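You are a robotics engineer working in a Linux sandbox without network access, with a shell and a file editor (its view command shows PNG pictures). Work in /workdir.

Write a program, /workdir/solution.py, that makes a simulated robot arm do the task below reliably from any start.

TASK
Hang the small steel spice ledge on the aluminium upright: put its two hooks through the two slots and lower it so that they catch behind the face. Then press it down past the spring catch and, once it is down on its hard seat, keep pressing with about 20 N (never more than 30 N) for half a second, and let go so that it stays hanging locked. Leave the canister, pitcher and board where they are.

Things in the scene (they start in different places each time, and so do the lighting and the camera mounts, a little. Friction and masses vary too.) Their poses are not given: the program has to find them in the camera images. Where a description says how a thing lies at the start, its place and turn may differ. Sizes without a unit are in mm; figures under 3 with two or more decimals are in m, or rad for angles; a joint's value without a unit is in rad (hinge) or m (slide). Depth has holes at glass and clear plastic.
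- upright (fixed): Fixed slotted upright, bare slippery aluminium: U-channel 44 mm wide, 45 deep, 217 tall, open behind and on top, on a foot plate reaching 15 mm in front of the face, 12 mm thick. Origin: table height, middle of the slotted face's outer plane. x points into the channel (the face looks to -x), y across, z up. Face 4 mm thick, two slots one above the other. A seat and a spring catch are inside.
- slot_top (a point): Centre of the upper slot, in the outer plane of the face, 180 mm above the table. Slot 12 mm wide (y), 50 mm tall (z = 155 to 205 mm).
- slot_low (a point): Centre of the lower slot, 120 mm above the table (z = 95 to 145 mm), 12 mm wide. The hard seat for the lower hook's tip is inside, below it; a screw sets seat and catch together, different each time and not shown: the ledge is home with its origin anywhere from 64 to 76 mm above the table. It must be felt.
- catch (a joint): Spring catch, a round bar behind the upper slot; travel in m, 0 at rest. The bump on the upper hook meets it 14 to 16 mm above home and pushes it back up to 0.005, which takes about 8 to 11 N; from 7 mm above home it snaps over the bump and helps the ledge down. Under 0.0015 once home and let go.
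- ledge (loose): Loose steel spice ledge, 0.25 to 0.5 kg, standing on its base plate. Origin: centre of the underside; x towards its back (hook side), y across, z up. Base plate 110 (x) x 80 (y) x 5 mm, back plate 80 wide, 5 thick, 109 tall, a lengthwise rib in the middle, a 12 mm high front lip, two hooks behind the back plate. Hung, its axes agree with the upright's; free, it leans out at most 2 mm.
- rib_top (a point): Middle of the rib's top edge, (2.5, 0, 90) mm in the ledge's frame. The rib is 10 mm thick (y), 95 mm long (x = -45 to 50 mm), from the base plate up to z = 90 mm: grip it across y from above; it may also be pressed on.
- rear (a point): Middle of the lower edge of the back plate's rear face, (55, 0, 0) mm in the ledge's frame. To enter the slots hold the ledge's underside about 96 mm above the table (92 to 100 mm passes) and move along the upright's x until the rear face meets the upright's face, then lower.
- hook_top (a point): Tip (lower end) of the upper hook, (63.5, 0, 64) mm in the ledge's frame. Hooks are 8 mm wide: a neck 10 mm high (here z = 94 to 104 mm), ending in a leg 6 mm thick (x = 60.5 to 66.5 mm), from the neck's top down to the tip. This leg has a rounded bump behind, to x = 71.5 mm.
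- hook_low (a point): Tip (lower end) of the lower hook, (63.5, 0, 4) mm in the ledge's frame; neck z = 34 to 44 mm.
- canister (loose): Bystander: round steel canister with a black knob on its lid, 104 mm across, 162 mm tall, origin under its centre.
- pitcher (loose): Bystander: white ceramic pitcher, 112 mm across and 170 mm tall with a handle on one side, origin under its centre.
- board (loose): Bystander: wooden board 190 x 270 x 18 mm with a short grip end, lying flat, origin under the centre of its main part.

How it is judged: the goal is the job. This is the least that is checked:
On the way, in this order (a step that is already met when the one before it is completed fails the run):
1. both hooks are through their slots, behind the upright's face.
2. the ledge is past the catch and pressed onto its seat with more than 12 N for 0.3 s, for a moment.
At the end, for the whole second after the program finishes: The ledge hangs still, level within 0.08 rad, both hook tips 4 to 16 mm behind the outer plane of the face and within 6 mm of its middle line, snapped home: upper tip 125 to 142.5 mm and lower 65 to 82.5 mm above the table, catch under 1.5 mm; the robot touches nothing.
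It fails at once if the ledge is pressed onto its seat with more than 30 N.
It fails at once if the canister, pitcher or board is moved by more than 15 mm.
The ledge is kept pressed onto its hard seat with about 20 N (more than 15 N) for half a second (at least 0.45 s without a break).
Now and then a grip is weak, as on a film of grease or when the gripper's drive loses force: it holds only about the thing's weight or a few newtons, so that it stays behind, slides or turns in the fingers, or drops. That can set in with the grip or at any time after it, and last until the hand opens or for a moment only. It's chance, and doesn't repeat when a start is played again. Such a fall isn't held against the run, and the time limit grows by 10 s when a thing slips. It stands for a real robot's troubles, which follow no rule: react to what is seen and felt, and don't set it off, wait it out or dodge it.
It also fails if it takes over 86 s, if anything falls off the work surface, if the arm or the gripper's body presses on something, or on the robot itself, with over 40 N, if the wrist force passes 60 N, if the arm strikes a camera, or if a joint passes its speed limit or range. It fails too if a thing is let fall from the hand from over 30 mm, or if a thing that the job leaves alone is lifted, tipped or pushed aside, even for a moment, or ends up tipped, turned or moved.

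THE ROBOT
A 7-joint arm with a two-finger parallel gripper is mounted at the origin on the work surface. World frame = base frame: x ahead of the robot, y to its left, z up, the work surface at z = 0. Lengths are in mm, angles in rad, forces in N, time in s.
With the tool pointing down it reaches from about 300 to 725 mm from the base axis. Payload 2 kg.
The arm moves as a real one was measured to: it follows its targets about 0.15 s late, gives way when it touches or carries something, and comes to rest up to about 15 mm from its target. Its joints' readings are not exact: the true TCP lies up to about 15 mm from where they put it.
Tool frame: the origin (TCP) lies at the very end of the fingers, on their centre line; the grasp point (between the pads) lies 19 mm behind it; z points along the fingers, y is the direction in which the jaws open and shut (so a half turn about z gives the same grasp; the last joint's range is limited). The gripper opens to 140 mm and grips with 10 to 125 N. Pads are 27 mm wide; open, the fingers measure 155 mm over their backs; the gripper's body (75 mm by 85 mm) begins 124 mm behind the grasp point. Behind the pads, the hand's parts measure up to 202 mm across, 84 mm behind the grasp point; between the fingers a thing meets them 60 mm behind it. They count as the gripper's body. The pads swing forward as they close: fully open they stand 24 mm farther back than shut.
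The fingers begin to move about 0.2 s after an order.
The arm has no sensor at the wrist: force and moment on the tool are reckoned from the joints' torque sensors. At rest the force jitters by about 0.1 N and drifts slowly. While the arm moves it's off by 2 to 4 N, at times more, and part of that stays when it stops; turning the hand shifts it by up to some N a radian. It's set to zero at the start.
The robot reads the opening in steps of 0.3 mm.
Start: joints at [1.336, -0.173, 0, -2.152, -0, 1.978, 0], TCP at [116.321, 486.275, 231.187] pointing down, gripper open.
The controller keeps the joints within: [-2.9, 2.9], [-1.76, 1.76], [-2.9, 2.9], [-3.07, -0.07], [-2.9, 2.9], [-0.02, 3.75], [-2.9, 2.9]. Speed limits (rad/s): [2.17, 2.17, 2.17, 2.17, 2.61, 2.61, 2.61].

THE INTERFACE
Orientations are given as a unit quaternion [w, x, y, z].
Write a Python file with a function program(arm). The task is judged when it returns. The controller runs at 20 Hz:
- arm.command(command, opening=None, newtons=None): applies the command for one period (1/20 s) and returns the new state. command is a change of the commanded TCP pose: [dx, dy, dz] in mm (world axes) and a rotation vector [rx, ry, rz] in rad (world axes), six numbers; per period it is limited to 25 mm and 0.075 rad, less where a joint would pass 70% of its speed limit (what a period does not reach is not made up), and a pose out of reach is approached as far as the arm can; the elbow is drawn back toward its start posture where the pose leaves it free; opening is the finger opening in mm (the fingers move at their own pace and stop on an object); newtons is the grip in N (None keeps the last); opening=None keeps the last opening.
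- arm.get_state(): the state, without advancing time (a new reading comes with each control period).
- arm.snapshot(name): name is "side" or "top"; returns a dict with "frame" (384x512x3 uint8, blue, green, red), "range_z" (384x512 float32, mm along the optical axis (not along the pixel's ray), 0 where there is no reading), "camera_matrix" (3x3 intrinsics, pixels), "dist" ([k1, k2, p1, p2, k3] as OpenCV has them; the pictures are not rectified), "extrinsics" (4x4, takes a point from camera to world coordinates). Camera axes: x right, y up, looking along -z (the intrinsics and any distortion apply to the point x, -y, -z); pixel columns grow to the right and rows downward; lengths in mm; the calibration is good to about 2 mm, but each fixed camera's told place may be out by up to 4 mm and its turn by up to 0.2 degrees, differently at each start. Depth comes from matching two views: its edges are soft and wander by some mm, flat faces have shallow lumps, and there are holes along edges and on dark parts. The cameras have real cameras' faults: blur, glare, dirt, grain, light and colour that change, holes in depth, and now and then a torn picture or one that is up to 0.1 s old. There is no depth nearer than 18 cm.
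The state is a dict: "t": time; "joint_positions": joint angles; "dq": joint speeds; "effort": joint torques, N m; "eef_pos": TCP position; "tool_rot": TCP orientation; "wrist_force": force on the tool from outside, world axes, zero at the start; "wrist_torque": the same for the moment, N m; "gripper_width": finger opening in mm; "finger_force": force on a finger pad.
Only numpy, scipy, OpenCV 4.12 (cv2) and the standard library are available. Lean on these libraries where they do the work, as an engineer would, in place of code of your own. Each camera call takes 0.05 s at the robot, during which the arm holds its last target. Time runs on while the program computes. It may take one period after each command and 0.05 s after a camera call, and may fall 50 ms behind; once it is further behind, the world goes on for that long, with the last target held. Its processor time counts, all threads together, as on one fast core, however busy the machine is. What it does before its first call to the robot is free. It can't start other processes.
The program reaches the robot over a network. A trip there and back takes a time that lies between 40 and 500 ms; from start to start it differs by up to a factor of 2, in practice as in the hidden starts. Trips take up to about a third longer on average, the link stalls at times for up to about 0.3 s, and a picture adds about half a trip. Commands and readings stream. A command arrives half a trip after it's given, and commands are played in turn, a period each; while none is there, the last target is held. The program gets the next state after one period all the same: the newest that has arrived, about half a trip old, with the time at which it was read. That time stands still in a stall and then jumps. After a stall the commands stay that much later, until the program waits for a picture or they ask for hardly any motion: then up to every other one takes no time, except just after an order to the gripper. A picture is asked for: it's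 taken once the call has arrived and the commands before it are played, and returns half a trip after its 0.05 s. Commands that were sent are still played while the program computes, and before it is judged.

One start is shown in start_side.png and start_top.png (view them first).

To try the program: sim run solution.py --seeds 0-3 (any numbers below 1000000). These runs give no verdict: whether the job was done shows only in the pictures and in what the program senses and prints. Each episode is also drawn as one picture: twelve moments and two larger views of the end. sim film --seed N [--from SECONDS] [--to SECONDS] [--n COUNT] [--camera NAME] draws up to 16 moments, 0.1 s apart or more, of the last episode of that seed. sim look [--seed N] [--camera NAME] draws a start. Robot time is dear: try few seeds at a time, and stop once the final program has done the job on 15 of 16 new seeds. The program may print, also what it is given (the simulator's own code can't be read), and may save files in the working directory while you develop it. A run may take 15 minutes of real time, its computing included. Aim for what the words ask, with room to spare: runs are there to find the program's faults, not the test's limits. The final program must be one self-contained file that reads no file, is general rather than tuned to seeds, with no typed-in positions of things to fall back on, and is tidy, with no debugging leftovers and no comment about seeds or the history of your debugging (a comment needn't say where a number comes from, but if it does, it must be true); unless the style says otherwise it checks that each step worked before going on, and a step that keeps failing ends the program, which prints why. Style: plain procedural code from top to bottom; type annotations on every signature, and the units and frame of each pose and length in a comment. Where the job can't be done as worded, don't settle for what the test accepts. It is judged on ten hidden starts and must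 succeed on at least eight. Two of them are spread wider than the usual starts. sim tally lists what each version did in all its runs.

View /workdir/start_side.png

View /workdir/start_top.png

```bash
cd /workdir; ls -la; sim --help; sim run --help; sim look --help; sim film --help; nproc; python3 -V
```

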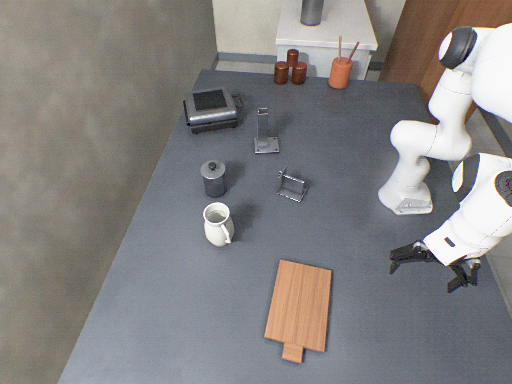

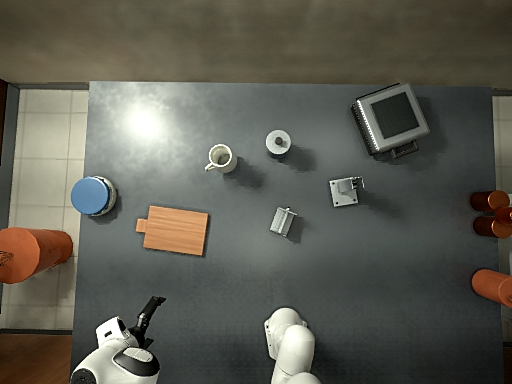

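```text
total 600
drwxr-xr-x  3 agent agent   4096 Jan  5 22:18 .
drwxr-xr-x 23 root  root    4096 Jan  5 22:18 ..
drwxr-xr-x  2 agent agent   4096 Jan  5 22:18 pics
-rw-r--r--  1 agent agent 347301 Jan  1  1970 start_side.png
-rw-r--r--  1 agent agent 253705 Jan  1  1970 start_top.png
usage: sim [-h] {run,look,film,tally} ...

positional arguments:
  {run,look,film,tally}

options:
  -h, --help            show this help message and exit
usage: sim run [-h] [--seeds SEEDS] [--film] program

positional arguments:
  program

options:
  -h, --help     show this help message and exit
  --seeds SEEDS
  --film
usage: sim look [-h] [--seed SEED] [--camera CAMERA]

options:
  -h, --help       show this help message and exit
  --seed SEED
  --camera CAMERA
usage: sim film [-h] [--seed SEED] [--from START] [--to STOP] [--n N]
                [--camera CAMERA]

options:
  -h, --help       show this help message and exit
  --seed SEED
  --from START
  --to STOP
  --n N
  --camera CAMERA
4
Python 3.13.15
```

```bash
cd /workdir; mkdir -p data; cat > cap.py <<'E'
import numpy as np, pickle, time, os
def program(arm):
    s=arm.get_state(); print(s)
    D={'s':s,'top':[],'side':[]}
    for i in range(6):
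        for c in ('top','side'):
            D[c].append(arm.snapshot(c))
    print(arm.get_state()['t'])
    n=len(os.listdir('data'))
    name='data/cap_%d.pkl'%int(abs(D['top'][0]['extrinsics'][0,3])*1000)
    print(name)
    pickle.dump(D,open(name,'wb'))
    for c in ('top','side'):
        for k in ('camera_matrix','dist','extrinsics'): print(c,k,np.round(D[c][0][k],3).tolist())
E
time sim run cap.py --seeds 0-7; ls data pics; python3 -c "import matplotlib, scipy, cv2; print(scipy.__version__)"
```

```text
seed 0: ran (3.24 s)
  peaks (forces smoothed over 0.04 s; joint_speed as a share of its limit): {'wrist_N': 0.04, 'joint_speed': 0.0}
  printed:
    {'t': 0.0, 'joint_positions': array([ 1.33599673e+00, -1.74142645e-01,  6.18762651e-06, -2.15418775e+00,
           -9.68442484e-09,  1.97835407e+00,  6.26709819e-06]), 'dq': array([-0.0009356 ,  0.00016955, -0.00079654,  0.00017384,  0.0002353 ,
            0.00091845,  0.0001936 ]), 'effort': array([ -0.03521624, -25.74501289,  -0.16740037,  24.29644301,
             0.66040864,   2.65596774,   0.05285505]), 'eef_pos': array([116.09438843, 485.3330375 , 230.38637194]), 'tool_rot': array([ 5.24153132e-04,  7.85062853e-01,  6.19415532e-01, -6.63443755e-04]), 'wrist_force': array([0., 0., 0.]), 'wrist_torque': array([-0.00225132, -0.00145624, -0.00338634]), 'finger_force': 0.0, 'gripper_width': 139.876}
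    1.9167
    data/cap_505727.pkl
    top camera_matrix [[281.733, 0.0, 262.737], [0.0, 281.733, 185.809], [0.0, 0.0, 1.0]]
    top dist [0.0, 0.0, 0.0, 0.0, 0.0]
    top extrinsics [[-0.006, 0.996, -0.084, 505.728], [-1.0, -0.006, 0.003, 101.224], [0.002, 0.084, 0.996, 1259.36], [0.0, 0.0, 0.0, 1.0]]
    side camera_matrix [[293.384, 0.0, 256.524], [0.0, 293.432, 185.292], [0.0, 0.0, 1.0]]
    side dist [-0.033, 0.037, -0.0, 0.0, -0.013]
    side extrinsics [[-0.991, 0.113, -0.077, 515.733], [-0.136, -0.763, 0.632, 820.676], [0.013, 0.637, 0.771, 1002.543], [0.0, 0.0, 0.0, 1.0]]
seed 1: ran (3.25 s)
  peaks (forces smoothed over 0.04 s; joint_speed as a share of its limit): {'wrist_N': 0.04, 'joint_speed': 0.0}
  printed:
    {'t': 0.0, 'joint_positions': array([ 1.33600061e+00, -1.74139092e-01,  7.81185409e-07, -2.15419161e+00,
            1.08544348e-06,  1.97836433e+00, -1.39553702e-06]), 'dq': array([-0.00079299,  0.00053173,  0.00106409,  0.00101752,  0.00035771,
            0.00017819,  0.000473  ]), 'effort': array([ -0.03033855, -25.70871828,  -0.14995222,  24.3396477 ,
             0.69273943,   2.66990742,   0.05228678]), 'eef_pos': array([116.09505994, 485.3345042 , 230.38367186]), 'tool_rot': array([ 5.22507558e-04,  7.85061064e-01,  6.19417802e-01, -6.62931779e-04]), 'wrist_force': array([0., 0., 0.]), 'wrist_torque': array([ 0.00334167, -0.0076456 ,  0.00226203]), 'finger_force': 0.0, 'gripper_width': 139.876}
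    1.9167
    data/cap_490695.pkl
    top camera_matrix [[281.733, 0.0, 262.737], [0.0, 281.733, 185.809], [0.0, 0.0, 1.0]]
    top dist [0.0, 0.0, 0.0, 0.0, 0.0]
    top extrinsics [[-0.02, 0.995, -0.094, 490.695], [-1.0, -0.02, 0.001, 111.041], [-0.001, 0.094, 0.996, 1282.007], [0.0, 0.0, 0.0, 1.0]]
    side camera_matrix [[293.384, 0.0, 256.524], [0.0, 293.432, 185.292], [0.0, 0.0, 1.0]]
    side dist [-0.033, 0.037, -0.0, 0.0, -0.013]
    side extrinsics [[-0.995, 0.068, -0.074, 515.244], [-0.099, -0.773, 0.627, 835.213], [-0.014, 0.631, 0.775, 1016.721], [0.0, 0.0, 0.0, 1.0]]
seed 2: ran (3.24 s)
  peaks (forces smoothed over 0.04 s; joint_speed as a share of its limit): {'wrist_N': 0.04, 'joint_speed': 0.0}
  printed:
    {'t': 0.0, 'joint_positions': array([ 1.33600583e+00, -1.74138960e-01,  3.27453974e-06, -2.15418811e+00,
           -3.13234313e-06,  1.97836744e+00,  1.18806993e-06]), 'dq': array([ 0.00064757,  0.00092084,  0.00059558, -0.00053714,  0.00023732,
           -0.00031942,  0.00017154]), 'effort': array([-3.58710104e-02, -2.57420326e+01, -2.04197406e-01,  2.42960471e+01,
            6.70351943e-01,  2.65843101e+00,  1.35966812e-02]), 'eef_pos': array([116.09315616, 485.33760767, 230.38553009]), 'tool_rot': array([ 5.22194645e-04,  7.85058971e-01,  6.19420459e-01, -6.59054891e-04]), 'wrist_force': array([0., 0., 0.]), 'wrist_torque': array([ 0.00084159,  0.00439063, -0.0023913 ]), 'finger_force': 0.0, 'gripper_width': 139.876}
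    1.9083
    data/cap_500371.pkl
    top camera_matrix [[281.733, 0.0, 262.737], [0.0, 281.733, 185.809], [0.0, 0.0, 1.0]]
    top dist [0.0, 0.0, 0.0, 0.0, 0.0]
    top extrinsics [[0.015, 0.996, -0.088, 500.372], [-1.0, 0.017, 0.025, 128.953], [0.026, 0.088, 0.996, 1285.082], [0.0, 0.0, 0.0, 1.0]]
    side camera_matrix [[293.384, 0.0, 256.524], [0.0, 293.432, 185.292], [0.0, 0.0, 1.0]]
    side dist [-0.033, 0.037, -0.0, 0.0, -0.013]
    side extrinsics [[-0.99, 0.112, -0.089, 510.964], [-0.144, -0.765, 0.628, 837.912], [0.002, 0.634, 0.773, 1038.124], [0.0, 0.0, 0.0, 1.0]]
seed 3: ran (3.56 s)
  peaks (forces smoothed over 0.04 s; joint_speed as a share of its limit): {'wrist_N': 0.04, 'joint_speed': 0.0}
  printed:
    {'t': 0.0, 'joint_positions': array([ 1.33600207e+00, -1.74139657e-01, -5.97512701e-07, -2.15418855e+00,
            6.30310751e-06,  1.97836229e+00,  2.41051244e-06]), 'dq': array([ 1.38513477e-04,  1.11331497e-03, -1.81321330e-04, -3.10069539e-04,
           -2.35159154e-04, -1.15545270e-03,  4.43606446e-05]), 'effort': array([ 9.77491096e-04, -2.57265336e+01, -1.85248384e-01,  2.42629010e+01,
            6.69408349e-01,  2.67949732e+00,  5.98616195e-02]), 'eef_pos': array([116.09368096, 485.33550205, 230.3852196 ]), 'tool_rot': array([ 5.20046429e-04,  7.85062854e-01,  6.19415534e-01, -6.63868009e-04]), 'wrist_force': array([0., 0., 0.]), 'wrist_torque': array([-0.00222403, -0.0030918 , -0.0047279 ]), 'finger_force': 0.0, 'gripper_width': 139.876}
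    2.2167
    data/cap_513633.pkl
    top camera_matrix [[281.733, 0.0, 262.737], [0.0, 281.733, 185.809], [0.0, 0.0, 1.0]]
    top dist [0.0, 0.0, 0.0, 0.0, 0.0]
    top extrinsics [[0.023, 0.998, -0.059, 513.634], [-1.0, 0.023, -0.011, 112.03], [-0.01, 0.059, 0.998, 1286.414], [0.0, 0.0, 0.0, 1.0]]
    side camera_matrix [[293.384, 0.0, 256.524], [0.0, 293.432, 185.292], [0.0, 0.0, 1.0]]
    side dist [-0.033, 0.037, -0.0, 0.0, -0.013]
    side extrinsics [[-0.991, 0.103, -0.081, 495.324], [-0.131, -0.746, 0.653, 842.613], [0.006, 0.658, 0.753, 1002.296], [0.0, 0.0, 0.0, 1.0]]
seed 4: ran (3.56 s)
  peaks (forces smoothed over 0.04 s; joint_speed as a share of its limit): {'wrist_N': 0.04, 'joint_speed': 0.0}
  printed:
    {'t': 0.0, 'joint_positions': array([ 1.33600152e+00, -1.74138929e-01,  2.17981799e-06, -2.15418544e+00,
            1.89412715e-06,  1.97836202e+00, -6.00220569e-06]), 'dq': array([-2.42329186e-04,  1.40374668e-04, -4.36586333e-04,  4.03845372e-04,
            1.38873721e-04, -7.57422385e-04,  4.18320660e-05]), 'effort': array([-2.28460551e-02, -2.57714060e+01, -1.98511617e-01,  2.43027031e+01,
            6.52897475e-01,  2.70621214e+00,  4.80431366e-03]), 'eef_pos': array([116.09416805, 485.33658172, 230.38630202]), 'tool_rot': array([ 5.21166177e-04,  7.85059029e-01,  6.19420384e-01, -6.61636742e-04]), 'wrist_force': array([0., 0., 0.]), 'wrist_torque': array([ 0.00878169, -0.00630738,  0.00943053]), 'finger_force': 0.0, 'gripper_width': 139.876}
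    2.1917
    data/cap_491341.pkl
    top camera_matrix [[281.733, 0.0, 262.737], [0.0, 281.733, 185.809], [0.0, 0.0, 1.0]]
    top dist [0.0, 0.0, 0.0, 0.0, 0.0]
    top extrinsics [[0.013, 0.995, -0.097, 491.341], [-1.0, 0.012, -0.016, 98.229], [-0.015, 0.097, 0.995, 1286.27], [0.0, 0.0, 0.0, 1.0]]
    side camera_matrix [[293.384, 0.0, 256.524], [0.0, 293.432, 185.292], [0.0, 0.0, 1.0]]
    side dist [-0.033, 0.037, -0.0, 0.0, -0.013]
    side extrinsics [[-0.997, 0.059, -0.042, 530.969], [-0.073, -0.78, 0.622, 808.758], [0.004, 0.624, 0.782, 1031.208], [0.0, 0.0, 0.0, 1.0]]
seed 5: ran (3.9 s)
  peaks (forces smoothed over 0.04 s; joint_speed as a share of its limit): {'wrist_N': 0.04, 'joint_speed': 0.0}
  printed:
    {'t': 0.0, 'joint_positions': array([ 1.33600236e+00, -1.74143040e-01,  1.17178506e-06, -2.15419446e+00,
            2.63057326e-06,  1.97835715e+00, -7.17638002e-06]), 'dq': array([-0.0004387 , -0.00029103,  0.0003077 ,  0.00015864,  0.00019471,
           -0.00179207, -0.0005236 ]), 'effort': array([-7.70765933e-03, -2.57802214e+01, -1.65247021e-01,  2.42461948e+01,
            6.46348025e-01,  2.64941730e+00,  6.76663393e-02]), 'eef_pos': array([116.09282261, 485.33160831, 230.38366519]), 'tool_rot': array([ 5.23861119e-04,  7.85058801e-01,  6.19420666e-01, -6.65739837e-04]), 'wrist_force': array([0., 0., 0.]), 'wrist_torque': array([-0.00074215,  0.00198651,  0.0031844 ]), 'finger_force': 0.0, 'gripper_width': 139.876}
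    2.5583
    data/cap_499610.pkl
    top camera_matrix [[281.733, 0.0, 262.737], [0.0, 281.733, 185.809], [0.0, 0.0, 1.0]]
    top dist [0.0, 0.0, 0.0, 0.0, 0.0]
    top extrinsics [[-0.015, 0.997, -0.079, 499.61], [-1.0, -0.013, 0.019, 123.537], [0.017, 0.079, 0.997, 1273.355], [0.0, 0.0, 0.0, 1.0]]
    side camera_matrix [[293.384, 0.0, 256.524], [0.0, 293.432, 185.292], [0.0, 0.0, 1.0]]
    side dist [-0.033, 0.037, -0.0, 0.0, -0.013]
    side extrinsics [[-0.994, 0.072, -0.084, 499.369], [-0.109, -0.763, 0.638, 832.098], [-0.018, 0.643, 0.766, 1021.057], [0.0, 0.0, 0.0, 1.0]]
seed 6: ran (3.48 s)
  peaks (forces smoothed over 0.04 s; joint_speed as a share of its limit): {'wrist_N': 0.04, 'joint_speed': 0.0}
  printed:
    {'t': 0.0, 'joint_positions': array([ 1.33599638e+00, -1.74143677e-01,  1.03175993e-06, -2.15419021e+00,
           -4.42069929e-06,  1.97836677e+00, -4.68840908e-07]), 'dq': array([ 1.03929910e-04,  6.40289957e-05, -3.00074787e-04,  4.75981158e-04,
           -3.66668200e-05, -8.17005038e-04,  1.34188413e-04]), 'effort': array([ 7.93354590e-03, -2.57105990e+01, -1.65851439e-01,  2.43029539e+01,
            6.30310357e-01,  2.67703515e+00,  2.69465796e-02]), 'eef_pos': array([116.09898083, 485.33554447, 230.3868314 ]), 'tool_rot': array([ 5.21899772e-04,  7.85061909e-01,  6.19416737e-01, -6.58049419e-04]), 'wrist_force': array([0., 0., 0.]), 'wrist_torque': array([0.00386345, 0.00140595, 0.00179189]), 'finger_force': 0.0, 'gripper_width': 139.876}
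    2.1333
    data/cap_527661.pkl
    top camera_matrix [[281.733, 0.0, 262.737], [0.0, 281.733, 185.809], [0.0, 0.0, 1.0]]
    top dist [0.0, 0.0, 0.0, 0.0, 0.0]
    top extrinsics [[0.012, 0.998, -0.067, 527.661], [-1.0, 0.012, 0.001, 97.04], [0.002, 0.067, 0.998, 1274.334], [0.0, 0.0, 0.0, 1.0]]
    side camera_matrix [[293.384, 0.0, 256.524], [0.0, 293.432, 185.292], [0.0, 0.0, 1.0]]
    side dist [-0.033, 0.037, -0.0, 0.0, -0.013]
    side extrinsics [[-0.993, 0.098, -0.062, 516.706], [-0.115, -0.759, 0.641, 819.361], [0.015, 0.644, 0.765, 1014.23], [0.0, 0.0, 0.0, 1.0]]
seed 7: ran (3.23 s)
  peaks (forces smoothed over 0.04 s; joint_speed as a share of its limit): {'wrist_N': 0.04, 'joint_speed': 0.0}
  printed:
    {'t': 0.0, 'joint_positions': array([ 1.33599780e+00, -1.74138797e-01,  2.05746806e-07, -2.15419595e+00,
            1.92537874e-06,  1.97835841e+00, -6.72616732e-07]), 'dq': array([ 8.37856856e-05,  6.59053739e-04,  8.11450135e-04, -3.85071880e-04,
            1.24215391e-04, -1.80534006e-04, -3.23371331e-04]), 'effort': array([  0.03925672, -25.76719952,  -0.226215  ,  24.33654077,
             0.65022889,   2.61694733,   0.05552263]), 'eef_pos': array([116.09552809, 485.3303112 , 230.38095415]), 'tool_rot': array([ 5.25436115e-04,  7.85062432e-01,  6.19416061e-01, -6.67348030e-04]), 'wrist_force': array([0., 0., 0.]), 'wrist_torque': array([-0.00471601,  0.00315824,  0.00855588]), 'finger_force': 0.0, 'gripper_width': 139.876}
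    1.9
    data/cap_487994.pkl
    top camera_matrix [[281.733, 0.0, 262.737], [0.0, 281.733, 185.809], [0.0, 0.0, 1.0]]
    top dist [0.0, 0.0, 0.0, 0.0, 0.0]
    top extrinsics [[0.029, 0.995, -0.095, 487.994], [-0.999, 0.027, -0.017, 102.671], [-0.014, 0.095, 0.995, 1265.505], [0.0, 0.0, 0.0, 1.0]]
    side camera_matrix [[293.384, 0.0, 256.524], [0.0, 293.432, 185.292], [0.0, 0.0, 1.0]]
    side dist [-0.033, 0.037, -0.0, 0.0, -0.013]
    side extrinsics [[-0.995, 0.07, -0.077, 497.782], [-0.102, -0.787, 0.609, 815.302], [-0.018, 0.613, 0.79, 1021.759], [0.0, 0.0, 0.0, 1.0]]
8 run
data:
cap_487994.pkl
cap_490695.pkl
cap_491341.pkl
cap_499610.pkl
cap_500371.pkl
cap_505727.pkl
cap_513633.pkl
cap_527661.pkl

pics:

real	0m14.231s
user	0m0.018s
sys	0m0.008s
Traceback (most recent call last):
  File "<string>", line 1, in <module>
    import matplotlib, scipy, cv2; print(scipy.__version__)
    ^^^^^^^^^^^^^^^^^^^^^^^^^^^^^
ModuleNotFoundError: No module named 'matplotlib'
```

```bash
cd /workdir; i=0; for n in 505727 490695 500371 513633 491341 499610 527661 487994; do mv data/cap_$n.pkl data/s$i.pkl; i=$((i+1)); done
cat > v.py <<'E'
import numpy as np, pickle, cv2
def cloud(s,z=None):
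    z=s['range_z'] if z is None else z
    u,v=np.meshgrid(np.arange(512.),np.arange(384.))
    n=cv2.undistortPoints(np.stack([u,v],-1).reshape(-1,1,2),np.array(s['camera_matrix']),np.array(s['dist'])).reshape(384,512,2)
    P=np.stack([n[...,0]*z,-n[...,1]*z,-z],-1)
    E=np.array(s['extrinsics']); return P@E[:3,:3].T+E[:3,3]
def proj(s,P):
    E=np.array(s['extrinsics']);Q=(np.array(P,float).reshape(-1,3)-E[:3,3])@E[:3,:3]*[1,-1,-1]
    return cv2.projectPoints(Q,np.zeros(3),np.zeros(3),np.array(s['camera_matrix']),np.array(s['dist']))[0].reshape(-1,2)
def hm(s,z=None,top=230):
    z=s['range_z'] if z is None else z
    h=cv2.applyColorMap(np.clip((cloud(s,z)[...,2]+20)/(top+20)*255,0,255).astype(np.uint8),cv2.COLORMAP_TURBO);h[z==0]=0;return h
if __name__=='__main__':
    D=[pickle.load(open(f'data/s{i}.pkl','rb')) for i in range(8)]
    cv2.imwrite('a.png',np.vstack([np.hstack([d['top'][0]['frame'] for d in D[k:k+4]]) for k in (0,4)]+[np.hstack([d['side'][0]['frame'] for d in D[k:k+4]]) for k in (0,4)]))
    d=D[0];rows=[]
    for c,(x,y) in (('top',(250,150)),('side',(220,100))):
        ims=[d[c][0]['frame'],np.mean([s['frame'] for s in d[c]],0).astype(np.uint8),hm(d[c][0]),hm(d[c][1])]
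        rows.append(np.hstack([cv2.resize(i[y:y+110,x:x+125],None,fx=4,fy=4,interpolation=cv2.INTER_CUBIC if k<2 else 0) for k,i in enumerate(ims)]))
    cv2.imwrite('b.png',np.vstack(rows))
E
python3 v.py
```

View /workdir/a.png

View /workdir/b.png

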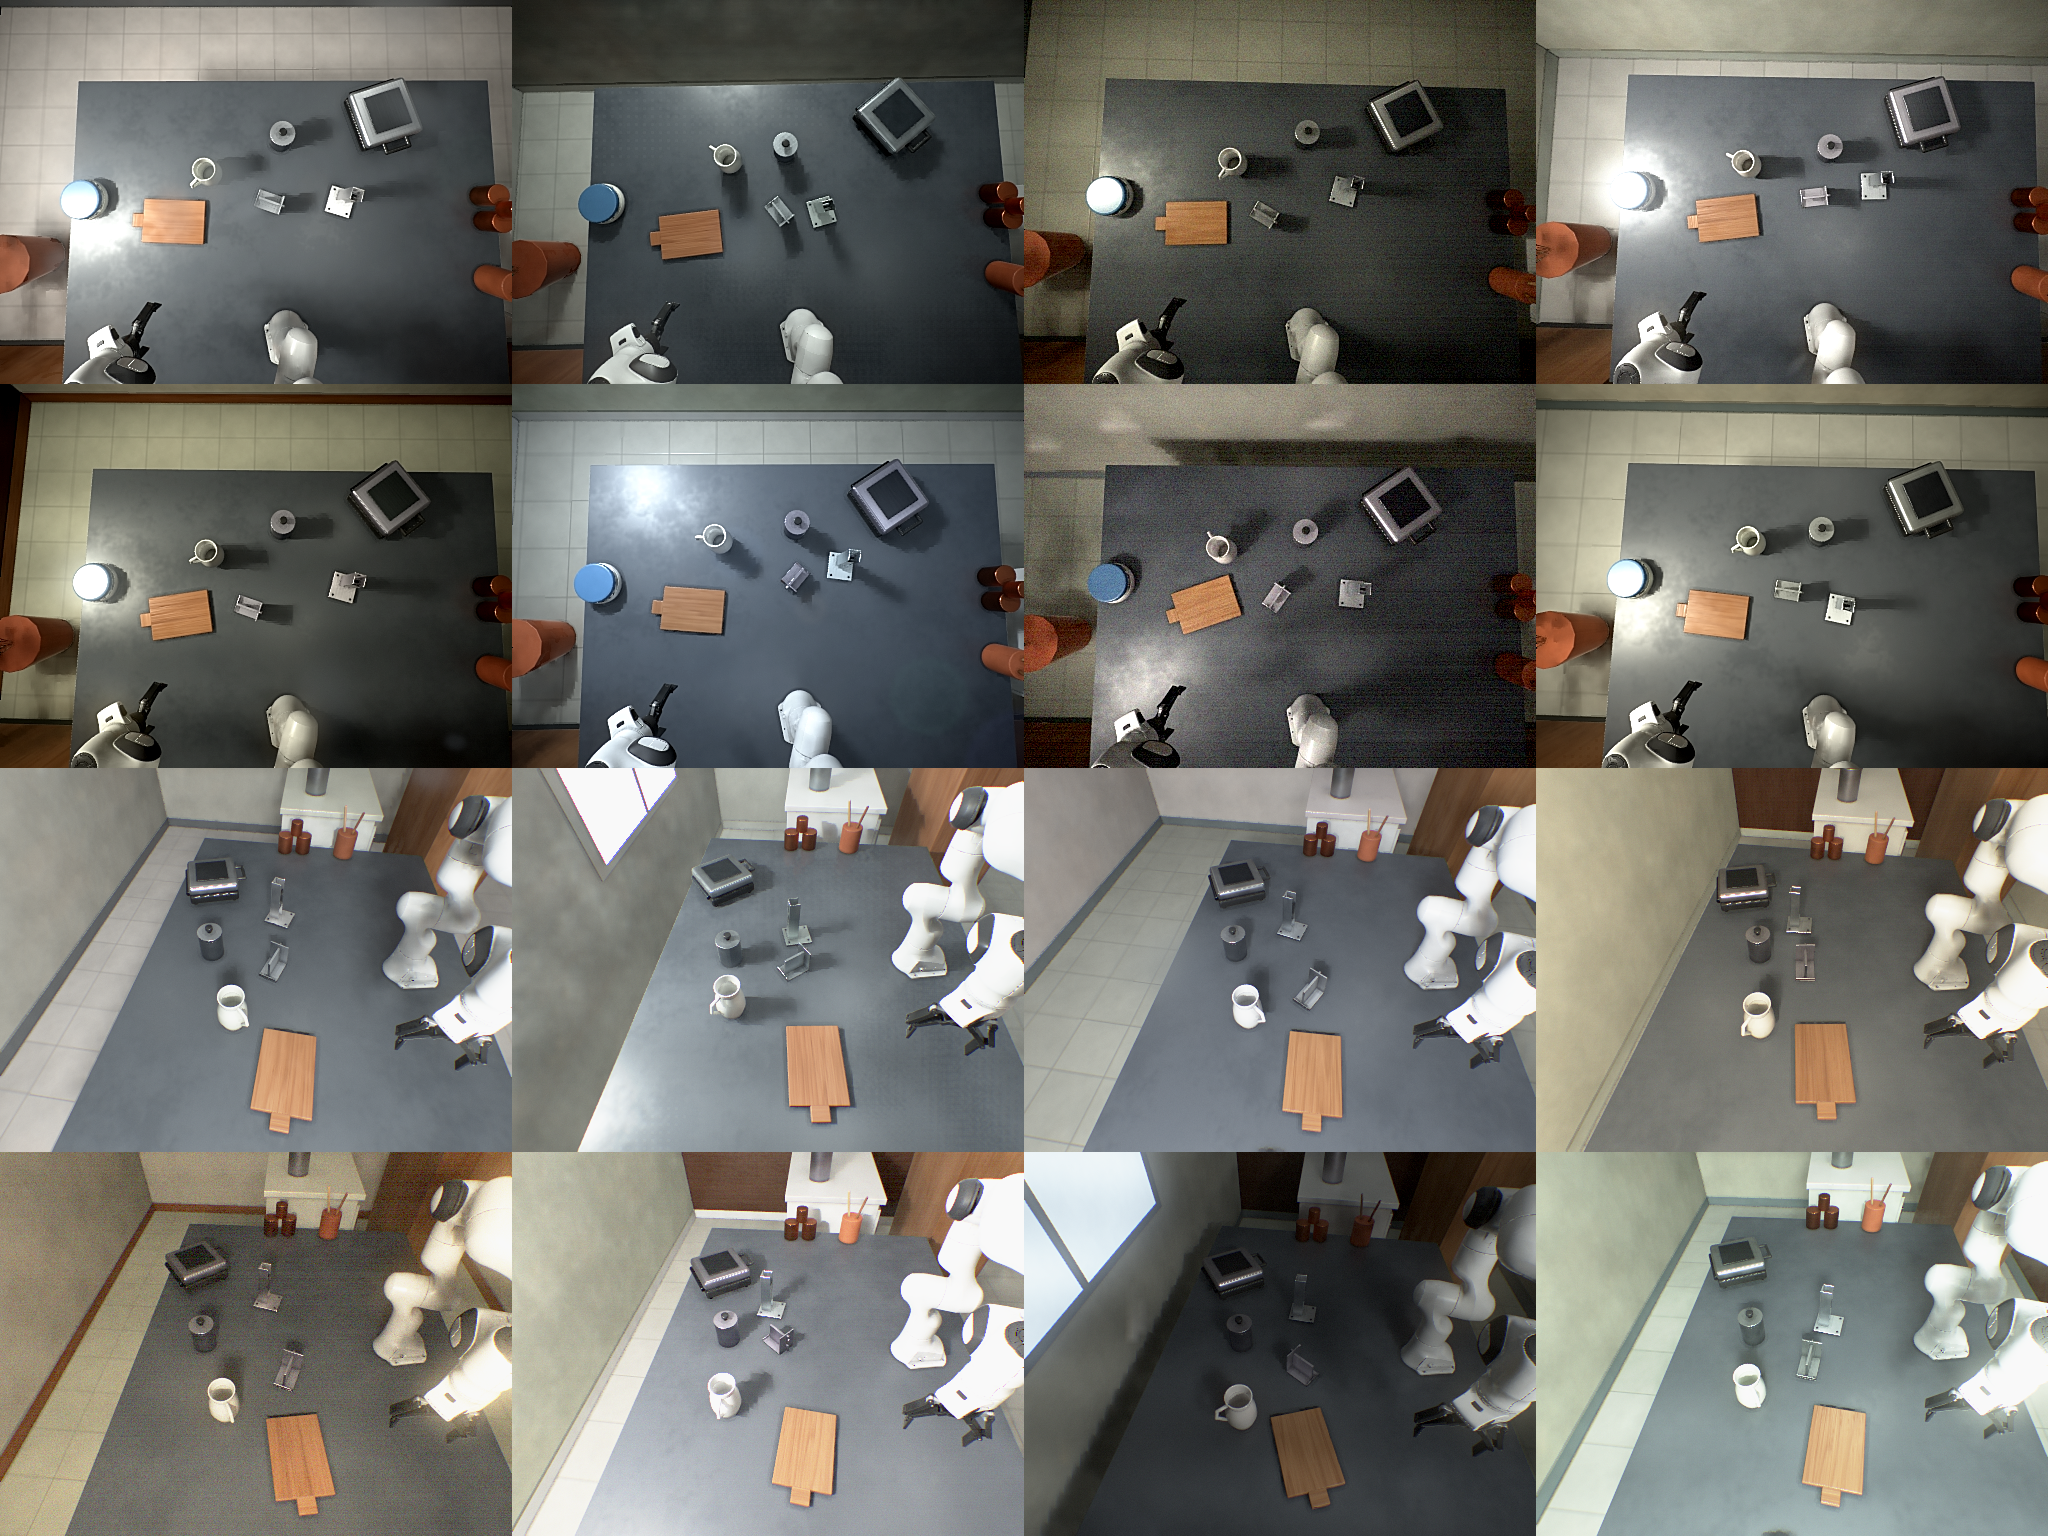

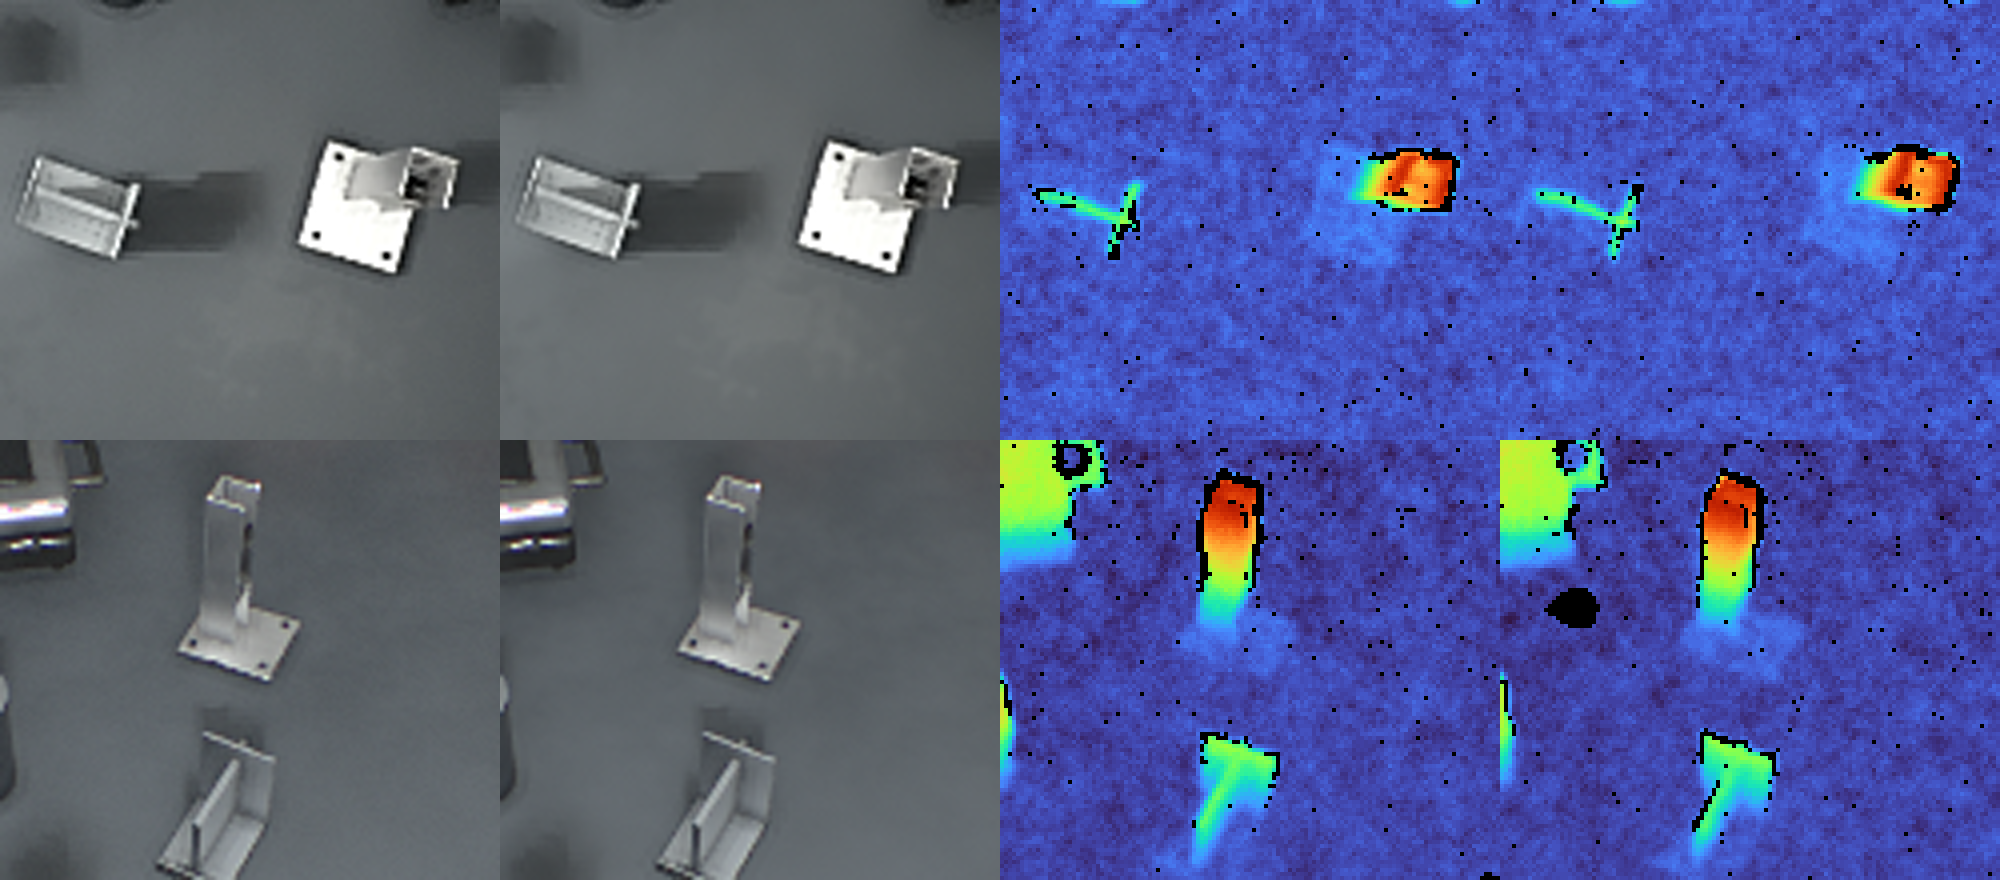

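```bash
cd /workdir; cat > v2.py <<'E'
from v import *
from scipy import ndimage as ni
D=[pickle.load(open(f'data/s{i}.pkl','rb')) for i in range(8)]
rows=[]
for d in D:
    s=d['top'][0];P=cloud(s);m=(P[...,2]>190)&(P[...,2]<230)&(P[...,0]>250)&(P[...,0]<750)&(abs(P[...,1])<450)&(s['range_z']>0)
    c=np.median(P[m],0);print(c)
    ims=[]
    for cam in('top','side'):
        u,v=proj(d[cam][0],[c[0],c[1],100])[0].astype(int)
        im=np.mean([s['frame'] for s in d[cam]],0)[v-31:v+31,u-31:u+31]
        im=(im-im.min())/(im.max()-im.min())*255
        ims.append(cv2.resize(im,None,fx=8,fy=8,interpolation=cv2.INTER_CUBIC).clip(0,255).astype(np.uint8))
    rows.append(np.hstack(ims))
cv2.imwrite('a.png',np.vstack([np.hstack(rows[k:k+2]) for k in range(0,8,2)]))
E
python3 v2.py; sim look --seed 0; ls pics; sim look --camera x
```

View /workdir/a.png

```text
[ 566.06379337 -263.3060339   198.50175498]
[nan nan nan]
picture: /workdir/pics/look_1.png
look_1.png
numpy/_core/fromnumeric.py:3860: RuntimeWarning: Mean of empty slice.
  return _methods._mean(a, axis=axis, dtype=dtype,
numpy/_core/_methods.py:136: RuntimeWarning: invalid value encountered in divide
  ret = um.true_divide(
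/workdir/v2.py:10: RuntimeWarning: invalid value encountered in cast
  u,v=proj(d[cam][0],[c[0],c[1],100])[0].astype(int)
/workdir/v2.py:11: RuntimeWarning: overflow encountered in scalar subtract
  im=np.mean([s['frame'] for s in d[cam]],0)[v-31:v+31,u-31:u+31]
Traceback (most recent call last):
  File "/workdir/v2.py", line 12, in <module>
    im=(im-im.min())/(im.max()-im.min())*255
           ~~~~~~^^
ValueError: zero-size array to reduction operation minimum which has no identity
refused: cameras: side, top
```

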